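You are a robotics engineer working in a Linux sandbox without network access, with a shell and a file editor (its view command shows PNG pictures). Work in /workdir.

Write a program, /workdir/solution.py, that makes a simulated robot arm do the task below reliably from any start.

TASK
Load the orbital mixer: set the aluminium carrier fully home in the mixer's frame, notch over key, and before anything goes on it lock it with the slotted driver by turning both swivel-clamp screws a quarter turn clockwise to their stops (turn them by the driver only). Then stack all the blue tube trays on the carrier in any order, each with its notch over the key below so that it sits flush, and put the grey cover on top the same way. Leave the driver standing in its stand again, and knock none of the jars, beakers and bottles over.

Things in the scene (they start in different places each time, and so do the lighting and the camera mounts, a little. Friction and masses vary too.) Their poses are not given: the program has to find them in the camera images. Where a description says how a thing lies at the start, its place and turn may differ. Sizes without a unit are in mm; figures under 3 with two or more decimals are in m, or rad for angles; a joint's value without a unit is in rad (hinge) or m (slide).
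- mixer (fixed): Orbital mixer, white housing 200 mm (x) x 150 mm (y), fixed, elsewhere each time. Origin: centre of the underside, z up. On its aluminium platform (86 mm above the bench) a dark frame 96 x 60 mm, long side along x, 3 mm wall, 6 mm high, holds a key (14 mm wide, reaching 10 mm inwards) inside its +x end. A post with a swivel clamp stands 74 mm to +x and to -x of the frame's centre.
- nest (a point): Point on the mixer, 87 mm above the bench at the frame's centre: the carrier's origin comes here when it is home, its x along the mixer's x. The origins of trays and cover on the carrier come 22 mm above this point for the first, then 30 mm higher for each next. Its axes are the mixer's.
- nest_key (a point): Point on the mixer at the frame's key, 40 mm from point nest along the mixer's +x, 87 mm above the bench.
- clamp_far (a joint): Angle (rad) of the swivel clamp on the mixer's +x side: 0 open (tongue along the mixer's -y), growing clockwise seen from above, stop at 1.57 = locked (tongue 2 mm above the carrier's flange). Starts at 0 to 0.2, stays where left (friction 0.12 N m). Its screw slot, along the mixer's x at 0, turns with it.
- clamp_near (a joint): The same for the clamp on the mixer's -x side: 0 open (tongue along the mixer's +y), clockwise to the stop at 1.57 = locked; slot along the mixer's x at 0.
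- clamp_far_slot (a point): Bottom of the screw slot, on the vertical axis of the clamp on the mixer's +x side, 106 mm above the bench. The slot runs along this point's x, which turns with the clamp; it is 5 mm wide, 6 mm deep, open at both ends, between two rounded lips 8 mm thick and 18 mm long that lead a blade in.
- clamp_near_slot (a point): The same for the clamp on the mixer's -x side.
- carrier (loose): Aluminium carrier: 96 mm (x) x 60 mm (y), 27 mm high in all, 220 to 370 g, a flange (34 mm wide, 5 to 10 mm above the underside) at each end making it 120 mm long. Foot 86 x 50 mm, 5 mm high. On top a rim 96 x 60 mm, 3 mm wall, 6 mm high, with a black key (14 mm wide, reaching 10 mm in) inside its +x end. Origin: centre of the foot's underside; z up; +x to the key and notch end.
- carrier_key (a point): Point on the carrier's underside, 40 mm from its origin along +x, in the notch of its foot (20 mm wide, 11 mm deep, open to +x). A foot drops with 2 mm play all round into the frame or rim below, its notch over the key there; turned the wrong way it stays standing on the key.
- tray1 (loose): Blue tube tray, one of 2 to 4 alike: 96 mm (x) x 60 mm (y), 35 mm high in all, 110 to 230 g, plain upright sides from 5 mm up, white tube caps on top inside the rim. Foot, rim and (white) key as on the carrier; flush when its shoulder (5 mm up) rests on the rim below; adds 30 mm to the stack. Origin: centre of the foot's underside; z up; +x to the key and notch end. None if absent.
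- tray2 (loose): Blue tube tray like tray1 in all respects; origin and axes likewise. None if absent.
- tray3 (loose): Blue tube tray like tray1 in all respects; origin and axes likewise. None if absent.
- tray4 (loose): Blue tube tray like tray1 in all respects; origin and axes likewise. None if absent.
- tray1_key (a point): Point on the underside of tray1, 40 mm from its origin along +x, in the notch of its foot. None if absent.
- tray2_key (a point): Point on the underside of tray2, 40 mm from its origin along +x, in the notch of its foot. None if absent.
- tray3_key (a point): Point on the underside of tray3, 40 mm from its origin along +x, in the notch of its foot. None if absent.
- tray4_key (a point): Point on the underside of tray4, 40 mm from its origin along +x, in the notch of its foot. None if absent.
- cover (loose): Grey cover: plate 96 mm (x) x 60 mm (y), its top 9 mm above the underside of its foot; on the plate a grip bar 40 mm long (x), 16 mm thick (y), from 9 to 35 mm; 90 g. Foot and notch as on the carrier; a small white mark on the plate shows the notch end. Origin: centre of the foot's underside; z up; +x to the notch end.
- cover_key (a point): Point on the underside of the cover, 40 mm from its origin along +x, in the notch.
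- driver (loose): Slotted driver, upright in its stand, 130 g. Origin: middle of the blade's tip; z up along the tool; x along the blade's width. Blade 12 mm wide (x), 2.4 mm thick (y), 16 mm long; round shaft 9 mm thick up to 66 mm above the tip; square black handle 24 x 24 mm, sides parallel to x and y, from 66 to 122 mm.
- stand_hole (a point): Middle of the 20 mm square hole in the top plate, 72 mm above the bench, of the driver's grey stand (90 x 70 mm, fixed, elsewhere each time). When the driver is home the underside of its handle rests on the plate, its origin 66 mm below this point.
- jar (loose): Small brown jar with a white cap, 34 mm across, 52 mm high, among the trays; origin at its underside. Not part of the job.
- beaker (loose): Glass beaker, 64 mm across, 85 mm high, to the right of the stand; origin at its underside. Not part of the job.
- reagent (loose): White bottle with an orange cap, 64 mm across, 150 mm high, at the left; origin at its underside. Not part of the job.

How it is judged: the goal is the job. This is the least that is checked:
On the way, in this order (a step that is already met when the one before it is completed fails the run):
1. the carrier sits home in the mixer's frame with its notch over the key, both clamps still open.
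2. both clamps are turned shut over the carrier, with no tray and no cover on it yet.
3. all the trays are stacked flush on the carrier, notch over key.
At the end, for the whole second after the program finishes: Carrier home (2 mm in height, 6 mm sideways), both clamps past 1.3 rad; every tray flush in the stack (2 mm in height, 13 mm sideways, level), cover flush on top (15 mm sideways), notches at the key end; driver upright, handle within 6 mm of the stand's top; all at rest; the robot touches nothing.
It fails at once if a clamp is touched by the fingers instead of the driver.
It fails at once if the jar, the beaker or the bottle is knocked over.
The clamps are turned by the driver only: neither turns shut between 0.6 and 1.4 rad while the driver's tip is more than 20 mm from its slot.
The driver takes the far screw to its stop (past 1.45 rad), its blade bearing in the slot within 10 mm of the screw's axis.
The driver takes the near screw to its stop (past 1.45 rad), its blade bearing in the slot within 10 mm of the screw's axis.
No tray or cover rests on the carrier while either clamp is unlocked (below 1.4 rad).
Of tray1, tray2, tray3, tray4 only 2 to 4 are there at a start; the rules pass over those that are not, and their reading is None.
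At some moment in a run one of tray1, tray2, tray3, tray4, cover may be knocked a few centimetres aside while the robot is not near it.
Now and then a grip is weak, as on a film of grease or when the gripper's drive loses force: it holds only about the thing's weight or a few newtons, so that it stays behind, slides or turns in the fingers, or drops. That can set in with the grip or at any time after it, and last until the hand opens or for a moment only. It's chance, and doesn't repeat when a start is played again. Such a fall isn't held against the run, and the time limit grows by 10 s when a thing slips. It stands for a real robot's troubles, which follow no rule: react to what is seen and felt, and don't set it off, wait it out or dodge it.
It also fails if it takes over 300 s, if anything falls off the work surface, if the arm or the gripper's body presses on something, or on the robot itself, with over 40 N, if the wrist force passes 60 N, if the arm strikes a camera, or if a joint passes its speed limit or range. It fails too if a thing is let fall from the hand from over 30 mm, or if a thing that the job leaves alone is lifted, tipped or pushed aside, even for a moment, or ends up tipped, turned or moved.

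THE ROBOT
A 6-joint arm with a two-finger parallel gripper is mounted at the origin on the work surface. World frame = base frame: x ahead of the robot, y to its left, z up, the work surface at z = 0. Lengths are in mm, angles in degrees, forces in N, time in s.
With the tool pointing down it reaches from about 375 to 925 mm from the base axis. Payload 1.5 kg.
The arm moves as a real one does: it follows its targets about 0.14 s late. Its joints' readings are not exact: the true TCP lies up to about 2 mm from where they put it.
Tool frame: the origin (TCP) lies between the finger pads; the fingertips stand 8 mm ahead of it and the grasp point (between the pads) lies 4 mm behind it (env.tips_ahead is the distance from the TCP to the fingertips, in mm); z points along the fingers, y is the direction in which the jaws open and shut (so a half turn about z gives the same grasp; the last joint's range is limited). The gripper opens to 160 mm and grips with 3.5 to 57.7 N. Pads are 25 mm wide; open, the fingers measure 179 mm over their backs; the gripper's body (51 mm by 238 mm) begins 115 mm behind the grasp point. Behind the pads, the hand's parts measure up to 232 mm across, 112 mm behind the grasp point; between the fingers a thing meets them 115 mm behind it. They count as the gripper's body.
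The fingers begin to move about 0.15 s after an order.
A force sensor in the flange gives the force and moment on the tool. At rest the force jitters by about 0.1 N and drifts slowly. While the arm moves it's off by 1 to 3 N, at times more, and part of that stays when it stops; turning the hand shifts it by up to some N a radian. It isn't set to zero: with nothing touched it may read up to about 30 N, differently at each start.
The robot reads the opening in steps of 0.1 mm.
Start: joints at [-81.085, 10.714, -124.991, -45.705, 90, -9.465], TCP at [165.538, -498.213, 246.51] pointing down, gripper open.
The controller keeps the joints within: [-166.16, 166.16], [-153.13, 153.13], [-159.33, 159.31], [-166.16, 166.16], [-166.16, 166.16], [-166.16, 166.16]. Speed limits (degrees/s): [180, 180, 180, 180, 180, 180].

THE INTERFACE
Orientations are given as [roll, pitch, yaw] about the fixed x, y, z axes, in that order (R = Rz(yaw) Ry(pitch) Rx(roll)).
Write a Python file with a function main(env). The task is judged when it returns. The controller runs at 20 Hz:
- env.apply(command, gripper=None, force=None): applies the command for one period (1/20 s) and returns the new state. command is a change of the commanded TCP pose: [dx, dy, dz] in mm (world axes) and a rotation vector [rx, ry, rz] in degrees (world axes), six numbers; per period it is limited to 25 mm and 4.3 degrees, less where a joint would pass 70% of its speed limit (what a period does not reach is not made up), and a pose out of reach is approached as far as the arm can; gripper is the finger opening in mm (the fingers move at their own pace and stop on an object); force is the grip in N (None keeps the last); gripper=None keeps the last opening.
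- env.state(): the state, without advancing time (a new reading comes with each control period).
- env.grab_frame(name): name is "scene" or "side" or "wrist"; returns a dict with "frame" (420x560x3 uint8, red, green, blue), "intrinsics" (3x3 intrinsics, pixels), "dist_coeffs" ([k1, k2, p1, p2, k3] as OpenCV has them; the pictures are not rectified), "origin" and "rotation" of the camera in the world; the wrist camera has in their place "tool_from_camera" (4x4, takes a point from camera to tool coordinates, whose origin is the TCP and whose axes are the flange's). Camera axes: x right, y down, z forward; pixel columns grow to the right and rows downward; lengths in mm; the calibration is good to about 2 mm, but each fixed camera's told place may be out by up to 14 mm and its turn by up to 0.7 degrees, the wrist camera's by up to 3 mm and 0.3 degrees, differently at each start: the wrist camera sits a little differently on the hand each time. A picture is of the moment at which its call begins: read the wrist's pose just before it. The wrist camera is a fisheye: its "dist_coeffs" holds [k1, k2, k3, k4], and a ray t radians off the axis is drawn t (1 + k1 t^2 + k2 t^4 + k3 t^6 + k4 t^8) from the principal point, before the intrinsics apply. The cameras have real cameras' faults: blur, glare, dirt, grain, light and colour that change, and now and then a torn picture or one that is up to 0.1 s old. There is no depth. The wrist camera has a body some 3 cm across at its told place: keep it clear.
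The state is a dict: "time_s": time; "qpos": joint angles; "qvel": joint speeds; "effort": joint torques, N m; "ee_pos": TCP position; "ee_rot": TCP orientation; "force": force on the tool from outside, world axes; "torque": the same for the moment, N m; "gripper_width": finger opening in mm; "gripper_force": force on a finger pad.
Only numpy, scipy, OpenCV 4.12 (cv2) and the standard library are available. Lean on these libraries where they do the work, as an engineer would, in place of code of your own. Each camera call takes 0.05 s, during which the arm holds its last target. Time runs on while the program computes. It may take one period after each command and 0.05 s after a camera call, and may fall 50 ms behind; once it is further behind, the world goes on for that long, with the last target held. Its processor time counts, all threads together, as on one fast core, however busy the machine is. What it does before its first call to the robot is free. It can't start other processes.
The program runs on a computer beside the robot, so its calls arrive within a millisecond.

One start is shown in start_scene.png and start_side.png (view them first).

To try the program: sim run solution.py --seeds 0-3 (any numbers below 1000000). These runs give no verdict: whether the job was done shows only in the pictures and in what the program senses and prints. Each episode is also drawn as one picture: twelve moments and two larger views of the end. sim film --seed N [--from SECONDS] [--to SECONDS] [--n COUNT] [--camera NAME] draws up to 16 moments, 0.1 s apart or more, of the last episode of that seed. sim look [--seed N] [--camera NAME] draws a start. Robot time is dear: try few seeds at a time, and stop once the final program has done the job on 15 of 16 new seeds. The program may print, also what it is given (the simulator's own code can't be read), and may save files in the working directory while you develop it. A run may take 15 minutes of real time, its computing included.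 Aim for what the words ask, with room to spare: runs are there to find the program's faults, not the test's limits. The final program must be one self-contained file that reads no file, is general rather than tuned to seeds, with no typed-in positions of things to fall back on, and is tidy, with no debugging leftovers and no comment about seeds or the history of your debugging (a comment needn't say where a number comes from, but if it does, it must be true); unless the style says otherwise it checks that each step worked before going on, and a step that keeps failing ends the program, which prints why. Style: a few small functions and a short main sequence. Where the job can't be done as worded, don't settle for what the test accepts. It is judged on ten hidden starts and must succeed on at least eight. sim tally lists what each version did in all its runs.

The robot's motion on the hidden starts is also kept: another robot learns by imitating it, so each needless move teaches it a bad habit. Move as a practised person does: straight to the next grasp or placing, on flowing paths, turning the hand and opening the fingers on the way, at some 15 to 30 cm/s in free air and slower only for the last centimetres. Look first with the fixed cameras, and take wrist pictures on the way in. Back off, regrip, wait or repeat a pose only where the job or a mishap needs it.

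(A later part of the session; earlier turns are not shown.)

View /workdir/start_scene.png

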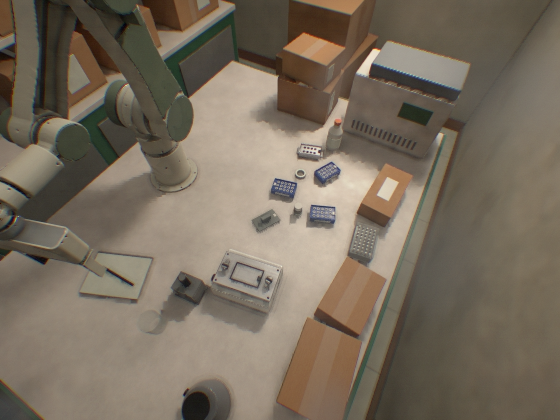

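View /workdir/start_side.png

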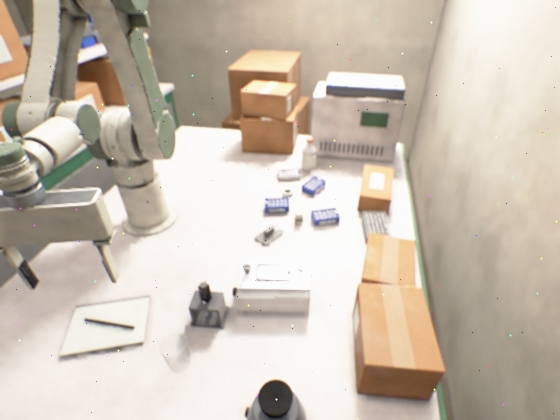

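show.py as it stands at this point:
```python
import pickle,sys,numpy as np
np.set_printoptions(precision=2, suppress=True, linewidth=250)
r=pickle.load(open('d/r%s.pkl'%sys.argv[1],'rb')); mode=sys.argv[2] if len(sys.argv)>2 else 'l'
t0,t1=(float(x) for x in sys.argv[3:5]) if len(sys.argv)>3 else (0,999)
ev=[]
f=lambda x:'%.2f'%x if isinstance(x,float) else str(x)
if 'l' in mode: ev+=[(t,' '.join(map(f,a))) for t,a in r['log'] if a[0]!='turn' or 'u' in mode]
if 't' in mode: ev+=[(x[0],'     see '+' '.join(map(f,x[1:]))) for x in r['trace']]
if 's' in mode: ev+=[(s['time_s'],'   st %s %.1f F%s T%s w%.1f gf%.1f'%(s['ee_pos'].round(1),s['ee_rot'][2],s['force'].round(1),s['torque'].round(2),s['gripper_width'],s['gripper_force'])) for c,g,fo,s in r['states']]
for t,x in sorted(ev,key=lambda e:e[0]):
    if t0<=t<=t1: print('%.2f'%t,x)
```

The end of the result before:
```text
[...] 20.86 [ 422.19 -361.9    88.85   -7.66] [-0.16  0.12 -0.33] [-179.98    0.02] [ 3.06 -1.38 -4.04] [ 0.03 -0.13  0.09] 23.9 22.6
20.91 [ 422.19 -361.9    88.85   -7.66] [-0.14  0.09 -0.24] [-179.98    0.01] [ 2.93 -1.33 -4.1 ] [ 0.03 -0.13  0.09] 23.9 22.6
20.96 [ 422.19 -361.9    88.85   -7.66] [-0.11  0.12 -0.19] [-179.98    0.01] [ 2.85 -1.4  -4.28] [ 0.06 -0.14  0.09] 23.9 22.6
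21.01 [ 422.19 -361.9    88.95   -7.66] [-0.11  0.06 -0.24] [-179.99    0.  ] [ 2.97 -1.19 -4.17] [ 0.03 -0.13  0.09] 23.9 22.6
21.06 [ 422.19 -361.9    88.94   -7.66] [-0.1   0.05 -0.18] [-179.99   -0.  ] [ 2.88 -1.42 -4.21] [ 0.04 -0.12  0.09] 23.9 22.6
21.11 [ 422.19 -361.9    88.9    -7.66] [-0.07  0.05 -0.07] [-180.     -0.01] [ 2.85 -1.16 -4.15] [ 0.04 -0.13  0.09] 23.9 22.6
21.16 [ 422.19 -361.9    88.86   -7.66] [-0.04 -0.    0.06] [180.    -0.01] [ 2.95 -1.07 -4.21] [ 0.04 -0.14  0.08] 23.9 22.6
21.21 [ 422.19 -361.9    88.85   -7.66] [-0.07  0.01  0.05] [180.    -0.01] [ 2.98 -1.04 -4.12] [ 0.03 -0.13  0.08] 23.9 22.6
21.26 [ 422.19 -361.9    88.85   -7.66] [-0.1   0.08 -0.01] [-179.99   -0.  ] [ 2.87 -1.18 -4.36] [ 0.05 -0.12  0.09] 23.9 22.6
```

```bash
cd /workdir && python3 show.py 26 l 68 77 | cut -c1-200; python3 - <<'X'
import pickle,numpy as np
np.set_printoptions(precision=1, suppress=True, linewidth=250)
r=pickle.load(open('d/r26.pkl','rb')); c=np.array([165.538, -498.213, 246.51, -71.62])
for d,g,f,s in r['states']:
    c=c+np.array(d)[[0,1,2,5]]
    if 71.5<s['time_s']<77: print('%.2f'%s['time_s'],np.array(d)[[0,1,2,5]],c,s['ee_pos']-c[:3],'%.1f'%((s['ee_rot'][2]-c[3]+180)%360-180),np.array(s['qpos']),np.array(s['qvel']))
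X
```

```text
68.31 placed 2 True [-0.72  0.47  0.01  0.1 ] 0.04
68.31 grip tray [ 432.02  160.34    0.   -132.  ] (np.float64(281.9641992788501), array([ 0.,  0., 18.,  0.]), 60, np.float64(30.408981701871))
70.91 grip tray [ 372.71  125.24    0.   -136.15] (np.float64(162.0227141357184), array([ 0.,  0., 18.,  0.]), 60, np.float64(46.14515539169592))
72.76 at grip tray [-0.44 -0.02 -0.34  0.01] [ 372.77  125.23    0.04 -135.87] [ 1.08  0.39 -0.67  0.11  0.19  0.41]
76.46 above [-5.04  4.06  8.44 -0.9 ] held [  0.39   0.06 -17.59  -0.24] False below [ 606.63 -231.91  139.3     6.76] [ 1.77  0.43 -0.15  0.07 -0.    0.49]
71.51 [-5.  -3.  -0.8 -0.3] [ 377.2  128.3   88.2 -135.4] [19.5 11.6  5.8] 1.4 [   7.5   32.5 -151.1  -93.6   90.1  141.5] [ -6.8  20.  -27.7 -53.3   1.2   2.9]
71.56 [-3.9 -2.4 -0.2 -0.3] [ 373.3  125.8   88.  -135.7] [18.2 10.2  4.4] 1.2 [   7.1   33.4 -152.5  -96.2   90.   141.6] [ -9.7  18.1 -27.4 -47.8  -1.3   1.3]
71.66 [-0.8 -0.6  0.  -0.1] [ 372.5  125.2   88.  -135.8] [7.3 4.2 1.1] 0.5 [   6.4   34.7 -154.7  -99.6   90.   141.7] [ -5.1   7.4 -14.7 -20.   -0.3   0.5]
71.71 [ 0. -0.  0. -0.] [ 372.5  125.2   88.  -135.8] [4.8 2.7 0.7] 0.4 [   6.2   35.  -155.2 -100.4   90.   141.7] [ -2.8   3.4  -7.  -12.8   0.2   0.4]
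71.76 [ 0. -0. -0. -0.] [ 372.5  125.1   88.  -135.8] [4.3 1.9 1.2] 0.2 [   6.1   35.1 -155.5 -100.9   90.   141.7] [-1.8  1.3 -3.8 -7.9 -0.1  0.4]
71.86 [ 0.   0.  -0.3  0. ] [ 372.5  125.1   87.8 -135.8] [3.7 1.2 1.9] 0.1 [   6.    35.2 -155.7 -101.3   90.   141.7] [-0.4  0.4 -1.6 -1.8 -0.   0.1]
71.91 [ 0.   0.  -0.9  0. ] [ 372.5  125.2   86.9 -135.8] [3.2 1.  2.7] 0.1 [   6.    35.2 -155.8 -101.4   90.   141.7] [-0.3  1.  -1.4 -1.9 -0.2 -0. ]
71.96 [ 0.   0.  -3.3  0. ] [ 372.6  125.2   83.6 -135.8] [2.7 0.9 5.7] 0.0 [   6.    35.3 -155.9 -101.5   90.   141.7] [-0.1  3.1 -1.4 -4.3 -0.   0.1]
72.06 [ 0.   0.  -6.1  0. ] [ 372.6  125.2   77.5 -135.8] [2.2 0.7 9.3] 0.0 [   5.9   36.1 -156.  -102.4   90.   141.7] [-0.8 11.3 -0.9 -7.9 -0.6 -0. ]
72.11 [ 0.   0.  -5.6 -0. ] [ 372.6  125.2   71.9 -135.8] [ 1.8  0.5 12.8] 0.0 [   5.9   36.8 -156.1 -103.1   90.   141.7] [  0.6  17.   -1.2 -21.5   0.3  -0. ]
72.16 [  0.   -0.  -10.2  -0. ] [ 372.7  125.2   61.7 -135.8] [ 2.5  0.7 19.9] 0.0 [   5.9   37.9 -156.1 -104.4   90.   141.7] [ -0.6  28.8   0.  -29.5  -0.8   0. ]
72.26 [ 0.  -0.  -7.4 -0. ] [ 372.7  125.2   54.3 -135.8] [ 2.2  0.5 14.8] 0.0 [   5.9   41.7 -156.  -108.    90.   141.7] [ -1.2  38.1   0.3 -25.8  -1.2   0.1]
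72.31 [ 0.   0.  -7.5 -0. ] [ 372.7  125.2   46.8 -135.9] [ 0.1 -0.1 16. ] 0.0 [   5.9   43.4 -156.1 -109.4   90.   141.7] [  1.   31.5  -0.7 -32.7   0.5  -0.2]
72.36 [ 0.   0.  -7.2 -0. ] [ 372.7  125.2   39.6 -135.9] [ 0.9  0.5 18.3] 0.1 [   5.9   45.1 -156.  -111.2   90.   141.7] [ -0.3  38.4   2.7 -38.8  -0.2  -0. ]
72.41 [ 0.   0.  -6.5 -0. ] [ 372.7  125.2   33.2 -135.9] [ 1.2 -0.  18.3] 0.0 [   5.9   47.1 -155.9 -113.1   90.   141.7] [ -0.6  41.6   3.1 -37.9  -0.3   0.1]
72.46 [ 0.   0.  -5.4 -0. ] [ 372.7  125.2   27.8 -135.9] [ 1.1  0.2 16.6] 0.0 [   5.9   49.2 -155.7 -115.    90.   141.7] [  0.6  41.7   4.4 -35.7   0.5   0.1]
72.51 [ 0.   0.  -4.2 -0. ] [ 372.8  125.2   23.6 -135.9] [ 0.5  0.1 13.6] 0.0 [   5.9   51.2 -155.4 -116.7   90.   141.7] [ -0.6  38.1   4.5 -31.3  -0.5   0.2]
72.56 [ 0.   0.  -2.9 -0. ] [ 372.8  125.2   20.7 -135.9] [ 0.2 -0.1 10. ] 0.0 [   5.9   53.  -155.2 -118.1   90.   141.7] [  0.3  32.2   4.5 -26.1   0.2   0.1]
72.61 [ 0.   0.  -1.7 -0. ] [ 372.8  125.2   19.  -135.9] [-0.2  0.   6.4] 0.0 [   5.9   54.4 -155.  -119.2   90.   141.8] [  0.1  25.1   3.8 -20.1  -0.    0.1]
72.66 [ 0.   0.  -0.8  0. ] [ 372.8  125.2   18.2 -135.9] [-0.4 -0.1  3.2] 0.0 [   5.9   55.5 -154.8 -120.1   90.   141.8] [ -0.2  17.8   3.  -14.7  -0.2   0. ]
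72.71 [ 0.   0.  -0.2  0. ] [ 372.8  125.2   18.  -135.9] [-0.5 -0.1  0.8] 0.0 [   5.9   56.2 -154.7 -120.7   90.   141.8] [ 0.3 10.8  1.6 -9.5  0.1  0.1]
72.76 [ 0.  0. -0.  0.] [ 372.8  125.2   18.  -135.9] [-0.4 -0.  -0.3] 0.0 [   5.9   56.6 -154.7 -121.1   90.   141.8] [ 0.1  4.7  0.2 -5.8 -0.   0. ]
72.81 [0. 0. 0. 0.] [ 372.8  125.2   18.  -135.9] [-0.1 -0.  -0.4] 0.0 [   5.9   56.7 -154.7 -121.3   90.   141.8] [-0.   1.1 -0.1 -3.2  0.   0.1]
72.86 [0. 0. 0. 0.] [ 372.8  125.2   18.  -135.9] [ 0.4  0.1 -0.1] 0.0 [   5.9   56.7 -154.7 -121.4   90.   141.8] [ 0.  -0.5  0.1 -1.8  0.   0.1]
72.91 [0. 0. 0. 0.] [ 372.8  125.2   18.  -135.9] [0.8 0.1 0.3] 0.0 [   5.9   56.7 -154.7 -121.5   90.   141.8] [-0.   0.3  0.  -0.8 -0.1  0. ]
72.96 [0. 0. 0. 0.] [ 372.8  125.2   18.  -135.9] [0.7 0.1 0.2] 0.0 [   5.9   56.7 -154.7 -121.5   90.   141.8] [ 0.1 -0.  -0.1  0.1  0.1  0. ]
73.01 [0. 0. 0. 0.] [ 372.8  125.2   18.  -135.9] [0.8 0.1 0.3] 0.0 [   5.9   56.7 -154.7 -121.5   90.   141.8] [ 0.1 -0.1  0.1 -0.4  0.1  0.1]
73.06 [0. 0. 0. 0.] [ 372.8  125.2   18.  -135.9] [0.8 0.3 0.3] 0.0 [   5.9   56.7 -154.7 -121.5   90.   141.8] [-0.1  0.   0.1 -0.2  0.  -0.2]
73.11 [0. 0. 0. 0.] [ 372.8  125.2   18.  -135.9] [0.8 0.3 0.3] 0.0 [   5.9   56.7 -154.7 -121.5   90.   141.8] [-0.   0.  -0.  -0.1  0.1  0. ]
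73.16 [0.  0.  0.1 0. ] [ 372.8  125.2   18.2 -135.9] [0.8 0.2 0.2] 0.0 [   5.9   56.7 -154.7 -121.5   90.   141.8] [-0.  -0.1  0.   0.2  0.   0.2]
73.21 [0.  0.  0.4 0. ] [ 372.8  125.2   18.5 -135.9] [ 0.7  0.2 -0.2] -0.0 [   5.9   56.7 -154.7 -121.5   90.   141.8] [-0.1  0.  -0.4 -0.  -0.1  0. ]
73.26 [0.  0.  1.4 0. ] [ 372.8  125.2   19.9 -135.9] [ 0.6  0.1 -1.5] -0.0 [   5.9   56.7 -154.7 -121.5   90.   141.8] [ 0.  -0.3 -0.4  0.4 -0.2  0. ]
73.36 [0.  0.  2.5 0. ] [ 372.8  125.2   22.4 -135.9] [ 0.  -0.  -3.3] 0.0 [   5.9   56.5 -154.8 -121.3   90.   141.8] [ 0.2 -3.6 -0.9  1.9  0.1 -0.1]
73.41 [0.  0.  2.3 0. ] [ 372.8  125.2   24.7 -135.9] [-0.1  0.  -4.9] 0.0 [   5.9   56.3 -154.8 -121.1   90.   141.8] [-0.2 -5.7 -1.1  6.4 -0.   0. ]
73.46 [0. 0. 4. 0.] [ 372.8  125.2   28.7 -135.9] [-0.5 -0.1 -7.7] -0.0 [   5.9   55.9 -154.9 -120.7   90.   141.8] [  0.  -10.1  -2.    8.6  -0.   -0. ]
73.56 [0.  0.  4.2 0. ] [ 372.8  125.2   32.9 -135.9] [-0.2 -0.  -6.7] 0.0 [   5.9   54.5 -155.2 -119.7   90.   141.8] [  0.2 -13.8  -2.4   7.1  -0.   -0.1]
73.61 [ 0.1 -0.1  2.7  0. ] [ 372.8  125.2   35.6 -135.8] [ 0.3  0.2 -6.9] -0.0 [   5.9   53.9 -155.2 -119.2   90.   141.8] [ -0.3 -13.3  -1.5  13.6  -0.1   0. ]
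73.66 [ 0.7 -1.1  5.1  0.4] [ 373.5  124.    40.7 -135.4] [-0.9  1.  -9.6] -0.5 [   5.9   53.1 -155.4 -118.5   90.   141.8] [ -0.1 -16.6  -2.6  14.7   0.2  -0. ]
73.76 [ 2.2 -3.4  7.8  1.4] [ 375.8  120.7   48.5 -134. ] [ -2.7   3.9 -10.6] -1.5 [   5.8   51.2 -155.6 -116.8   90.   141.4] [ -1.5 -18.5  -1.9  12.   -0.2  -6.3]
73.81 [ 2.5 -3.9  7.3  1.5] [ 378.3  116.8   55.7 -132.5] [ -4.8   7.4 -15.1] -2.6 [   5.7   50.3 -155.6 -115.9   90.   140.8] [ -4.  -22.4  -0.6  28.7   0.8 -18.4]
73.86 [ 5.4 -8.3 14.3  3.3] [ 383.7  108.5   70.  -129.2] [-10.6  13.2 -25.8] -5.0 [   5.4   48.8 -155.7 -114.1   90.   139.6] [ -8.5 -36.4  -0.7  40.1  -0.4 -32.5]
73.96 [  6.9 -10.5  17.7   4.2] [ 390.6   98.    87.7 -125. ] [-13.1  15.  -27.9] -6.2 [   4.1   43.7 -155.6 -108.9   89.9  135.2] [-12.8 -53.2   2.1  39.8  -2.6 -41.2]
74.01 [ 5.  -7.7 12.9  3.1] [ 395.6   90.3  100.6 -121.9] [-14.1  19.6 -32.5] -7.2 [   3.4   41.1 -155.3 -106.2   90.1  132.6] [-15.9 -56.8   6.8  74.9   5.2 -64.2]
74.06 [  7.  -10.7  17.9   4.2] [ 402.6   79.6  118.4 -117.7] [-20.1  23.2 -42. ] -8.9 [   2.5   37.7 -155.  -101.9   90.   129.1] [-21.6 -76.1   9.1  90.1  -4.6 -75.6]
74.16 [  7.  -10.7  17.9   4.2] [ 409.5   69.   136.3 -113.4] [-14.5  18.7 -32.4] -7.9 [   0.3   29.7 -153.5  -93.1   89.8  121.6] [-17.1 -69.1  15.   61.1  -2.9 -59.8]
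74.21 [ 6.3 -9.7 16.2  3.9] [ 415.9   59.3  152.6 -109.6] [-14.8  24.  -37.2] -9.2 [  -0.5   26.6 -152.7  -89.6   90.1  118.2] [-18.3 -58.8  16.7  85.6   5.2 -75.5]
74.26 [  7.  -10.7  17.5   4.2] [ 422.9   48.6  170.1 -105.3] [-21.6  26.6 -46.2] -10.4 [  -1.6   23.4 -151.8  -84.7   90.   114.2] [-22.4 -70.8  20.8 105.6  -3.5 -88. ]
74.36 [  7.  -10.7  15.3   4.2] [ 429.9   37.9  185.4 -101.1] [-16.3  20.4 -32.5] -8.5 [  -3.8   16.2 -149.   -75.2   89.8  105.8] [-17.6 -58.4  27.9  62.1  -1.8 -65.6]
74.41 [ 6.3 -9.7 11.4  3.9] [436.2  28.2 196.8 -97.2] [-15.2  24.8 -30.8] -9.6 [  -4.6   13.8 -147.7  -72.    90.1  102.2] [-18.  -43.5  24.9  73.1   3.8 -79.3]
74.46 [  6.9 -10.6   8.    4.2] [443.1  17.6 204.8 -93. ] [-20.9  27.5 -30.7] -10.6 [  -5.6   11.7 -146.4  -68.    90.    97.9] [-20.8 -41.4  26.6  79.8  -1.8 -89.2]
74.56 [  6.9 -10.6   4.1   4.2] [450.1   7.  208.9 -88.7] [-15.9  20.8 -14.4] -8.6 [  -7.7    8.4 -143.4  -62.1   89.9   89.6] [-17.3 -20.1  26.3  33.5  -2.2 -65. ]
74.61 [ 6.4 -9.8  1.6  3.9] [456.5  -2.8 210.6 -84.8] [-16.3  24.7  -9. ] -9.6 [  -8.5    7.7 -142.3  -60.6   90.    86. ] [-15.   -9.1  18.5  29.6   4.1 -78.1]
74.66 [  7.  -10.7   0.1   4.2] [463.5 -13.4 210.7 -80.6] [-20.5  28.2  -6.8] -10.6 [  -9.3    7.5 -141.4  -59.2   90.    81.8] [-19.5   0.7  18.6  25.9  -2.5 -87.8]
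74.76 [  7.  -10.7   0.    4.2] [470.4 -24.1 210.7 -76.3] [-17.4  21.4  -4.1] -8.6 [ -11.3    8.1 -139.5  -57.6   89.9   73.6] [-16.3   8.5  17.3   6.6  -2.  -63.7]
74.81 [ 6.4 -9.7  0.   3.9] [476.8 -33.8 210.7 -72.4] [-19.4  25.   -3.5] -9.7 [ -12.     8.5 -138.8  -57.3   90.    70.1] [-13.1   8.3  12.9   7.4   4.  -76.5]
74.86 [  6.9 -10.6   0.    4.2] [483.7 -44.5 210.7 -68.2] [-22.6  29.   -4.2] -10.6 [ -12.7    9.1 -138.   -56.9   90.    66.1] [-17.6  13.2  16.9   7.8  -1.3 -85.7]
74.96 [  6.9 -10.6   0.    4.2] [490.7 -55.1 210.7 -63.9] [-18.4  21.8  -4.6] -8.6 [ -14.5   10.5 -136.1  -56.3   89.9   58. ] [-14.6  12.2  17.5   2.9  -1.8 -62.2]
75.01 [ 6.4 -9.8  0.   3.9] [497.1 -64.9 210.7 -60. ] [-20.3  25.3  -4.4] -9.7 [ -15.1   11.  -135.4  -56.1   90.    54.6] [-11.5   9.7  14.1   5.7   3.6 -74.8]
75.06 [  6.9 -10.6   0.    4.2] [504.  -75.5 210.7 -55.8] [-23.   29.4  -4.9] -10.6 [ -15.8   11.6 -134.5  -55.7   90.1   50.6] [-15.7  13.8  18.7   7.4  -0.9 -84.1]
75.16 [  6.9 -10.6   0.    4.2] [510.9 -86.1 210.7 -51.5] [-18.5  22.1  -5. ] -8.6 [ -17.4   13.  -132.4  -55.1   89.9   42.7] [-13.3  12.6  19.    3.6  -1.6 -61.1]
75.21 [ 6.4 -9.8  0.   3.9] [517.3 -95.9 210.7 -47.6] [-20.4  25.5  -4.7] -9.7 [ -18.    13.6 -131.6  -54.8   90.    39.4] [-10.1   9.9  15.6   6.9   3.2 -73.3]
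75.26 [  6.9 -10.6   0.    4.2] [ 524.2 -106.5  210.7  -43.4] [-23.   29.7  -5.2] -10.6 [ -18.5   14.2 -130.7  -54.4   90.1   35.5] [-14.   14.1  20.5   8.8  -0.5 -82.7]
75.36 [  6.9 -10.6   0.    4.2] [ 531.1 -117.1  210.7  -39.1] [-18.5  22.2  -5.3] -8.6 [ -20.    15.7 -128.4  -53.7   90.    27.7] [-12.   12.9  20.5   4.4  -1.4 -60. ]
75.41 [ 6.5 -9.9 -0.   4. ] [ 537.6 -127.   210.7  -35.1] [-20.5  25.7  -5. ] -9.8 [ -20.5   16.2 -127.5  -53.4   90.    24.4] [ -8.8  10.2  17.    7.9   2.8 -72.3]
75.46 [  6.9 -10.6  -0.    4.2] [ 544.5 -137.5  210.7  -30.9] [-23.   30.2  -5.5] -10.7 [ -21.    16.8 -126.5  -52.9   90.1   20.6] [-12.3  14.5  22.2  10.   -0.2 -81.8]
75.56 [  6.9 -10.6  -0.    4.2] [ 551.4 -148.1  210.7  -26.6] [-18.5  22.4  -5.6] -8.6 [ -22.3   18.4 -124.1  -52.    90.    12.9] [-10.9  13.4  22.1   5.3  -1.3 -59.3]
75.61 [ 6.5 -9.9 -0.   4. ] [ 557.8 -158.   210.7  -22.7] [-20.6  25.9  -5.3] -9.8 [ -22.8   18.9 -123.1  -51.7   90.     9.7] [ -7.7  10.7  18.4   9.1   2.5 -71.2]
75.66 [  6.9 -10.6  -0.    4.2] [ 564.8 -168.6  210.7  -18.4] [-23.   30.5  -5.8] -10.7 [ -23.2   19.6 -122.1  -51.1   90.1    5.9] [-10.8  15.   24.1  11.4   0.  -80.6]
75.76 [  6.9 -10.6  -0.    4.2] [ 571.7 -179.2  210.7  -14.2] [-18.6  22.6  -6. ] -8.6 [ -24.4   21.2 -119.4  -50.1   90.    -1.7] [-10.   13.7  23.5   6.2  -1.3 -58.4]
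75.81 [ 6.5 -9.9 -0.   4. ] [ 578.2 -189.1  210.7  -10.2] [-20.8  26.   -5.8] -9.8 [ -24.8   21.8 -118.4  -49.7   89.9   -4.9] [ -6.9  11.1  19.7  10.3   2.3 -70.1]
75.86 [  6.9 -10.6  -0.    4.2] [ 585.1 -199.7  210.7   -5.9] [-23.   30.7  -6.2] -10.7 [ -25.2   22.4 -117.2  -49.1   90.1   -8.6] [ -9.5  15.5  25.7  12.6   0.4 -79.4]
75.96 [  6.9 -10.6  -0.    4.2] [ 592.1 -210.2  210.7   -1.7] [-18.7  22.8  -6.5] -8.6 [ -26.3   24.1 -114.4  -48.    90.   -16. ] [ -9.4  14.2  24.8   7.1  -1.2 -57.5]
76.01 [ 5.3 -8.  -0.   3.2] [ 597.3 -218.3  210.7    1.5] [-19.6  24.2  -6.3] -9.0 [ -26.7   24.7 -113.3  -47.5   89.9  -19.2] [ -6.   11.5  21.2  11.3   2.2 -67.9]
76.06 [ 4.8 -7.4  0.   2.9] [ 602.1 -225.6  210.7    4.5] [-19.7  25.9  -6.7] -8.8 [ -27.    25.4 -112.1  -46.9   90.   -22.7] [ -7.9  15.   25.7  12.2   0.2 -70.1]
76.16 [ 2.8 -4.4 -0.3  1.7] [ 605.  -230.   210.3    6.2] [-13.3  14.5  -6.6] -5.4 [ -27.9   26.8 -109.6  -45.9   89.9  -28.7] [ -6.5  11.2  19.9   5.9  -0.7 -42.5]
76.21 [ 0.9 -1.4 -1.5  0.6] [ 605.9 -231.4  208.9    6.7] [-11.2  11.3  -5.1] -4.2 [ -28.1   27.3 -108.8  -45.6   89.9  -30.7] [ -3.3   7.2  12.9   6.    1.2 -36.7]
76.26 [ 0.3 -0.5 -2.9  0.2] [ 606.2 -231.9  206.     7. ] [-9.1  9.  -2.5] -2.9 [ -28.2   27.6 -108.3  -45.4   90.   -32.3] [ -2.9   7.    9.7   2.5  -0.1 -26.5]
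76.31 [ 0.  -0.1 -3.8  0. ] [ 606.3 -232.   202.2    7. ] [-7.7  6.4  0.3] -2.0 [ -28.4   27.9 -107.9  -45.3   90.   -33.3] [ -2.5   6.2   5.3  -0.4  -0.5 -17. ]
76.36 [-0.   0.  -3.7  0. ] [ 606.3 -232.   198.6    7. ] [-6.8  5.   2.2] -1.5 [ -28.5   28.3 -107.7  -45.5   90.   -34. ] [-0.6  7.1  1.3 -5.7  0.3 -9.8]
76.41 [-0.   0.  -2.6  0. ] [ 606.3 -232.   196.     7. ] [-5.9  4.5  2. ] -1.1 [ -28.5   28.6 -107.7  -45.9   90.   -34.4] [ 0.2  7.9 -0.3 -8.9  0.2 -5.3]
76.46 [-0.   0.  -1.2  0. ] [ 606.3 -232.   194.8    7. ] [-5.   4.1  0.2] -0.9 [ -28.5   29.  -107.7  -46.3   90.   -34.6] [-0.   7.9 -0.1 -8.6  0.1 -2.8]
76.51 [-0.   0.  -0.3  0. ] [ 606.3 -232.   194.5    7. ] [-4.2  3.5 -1.9] -0.8 [ -28.5   29.4 -107.7  -46.7   90.   -34.7] [-0.   6.   0.1 -7.  -0.1 -1.5]
76.56 [ 0.   0.  -0.6  0. ] [ 606.3 -232.   193.9    7. ] [-3.   3.  -2.3] -0.8 [ -28.5   29.6 -107.7  -47.1   90.   -34.7] [ 0.3  1.8  2.3 -4.2 -1.7 -0.1]
76.61 [ 0.   0.  -0.7  0. ] [ 606.3 -232.   193.2    7. ] [-2.   2.5 -1.7] -0.7 [ -28.5   29.7 -107.7  -47.3   90.   -34.8] [-0.1  2.  -0.7 -3.4  1.2 -0.9]
76.66 [ 0.   0.  -0.7  0. ] [ 606.3 -232.   192.5    7. ] [-1.6  2.3 -0.9] -0.7 [ -28.5   29.7 -107.7  -47.4   90.   -34.8] [ 0.3  1.   0.4 -2.7 -0.8 -0.1]
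76.71 [ 0.   0.  -0.7  0. ] [ 606.3 -232.   191.8    7. ] [-1.3  2.1 -0.8] -0.7 [ -28.5   29.8 -107.7  -47.5   90.   -34.8] [-0.   2.4 -0.8 -1.3 -0.8 -0.7]
76.76 [ 0.   0.  -0.7  0. ] [ 606.3 -232.   191.1    7. ] [-2.1  2.2 -1.8] -0.7 [ -28.5   30.  -107.7  -47.6   90.   -34.8] [-0.4  2.4 -0.8 -0.4 -1.  -0.1]
76.81 [ 0.   0.  -0.7  0. ] [ 606.3 -232.   190.4    7. ] [-2.1  2.2 -2.2] -0.7 [ -28.5   30.1 -107.7  -47.6   90.   -34.8] [ 0.3  1.9 -0.  -2.6  0.4  0.2]
76.86 [ 0.   0.  -0.7  0. ] [ 606.3 -232.   189.7    7. ] [-1.6  2.2 -1.8] -0.7 [ -28.5   30.1 -107.7  -47.8   90.   -34.8] [ 0.1  1.6 -0.  -2.8  0.8  0. ]
76.91 [ 0.   0.  -0.7  0. ] [ 606.3 -232.   189.     7. ] [-1.2  2.2 -1.6] -0.7 [ -28.5   30.2 -107.8  -47.9   90.   -34.8] [-0.2  1.4 -0.3 -2.4 -0.1  0. ]
76.96 [ 0.   0.  -0.7  0. ] [ 606.3 -232.   188.3    7. ] [-1.2  2.1 -1.5] -0.7 [ -28.5   30.3 -107.8  -48.    90.   -34.8] [-0.1  1.5 -0.5 -2.8  0.6 -0.4]
```

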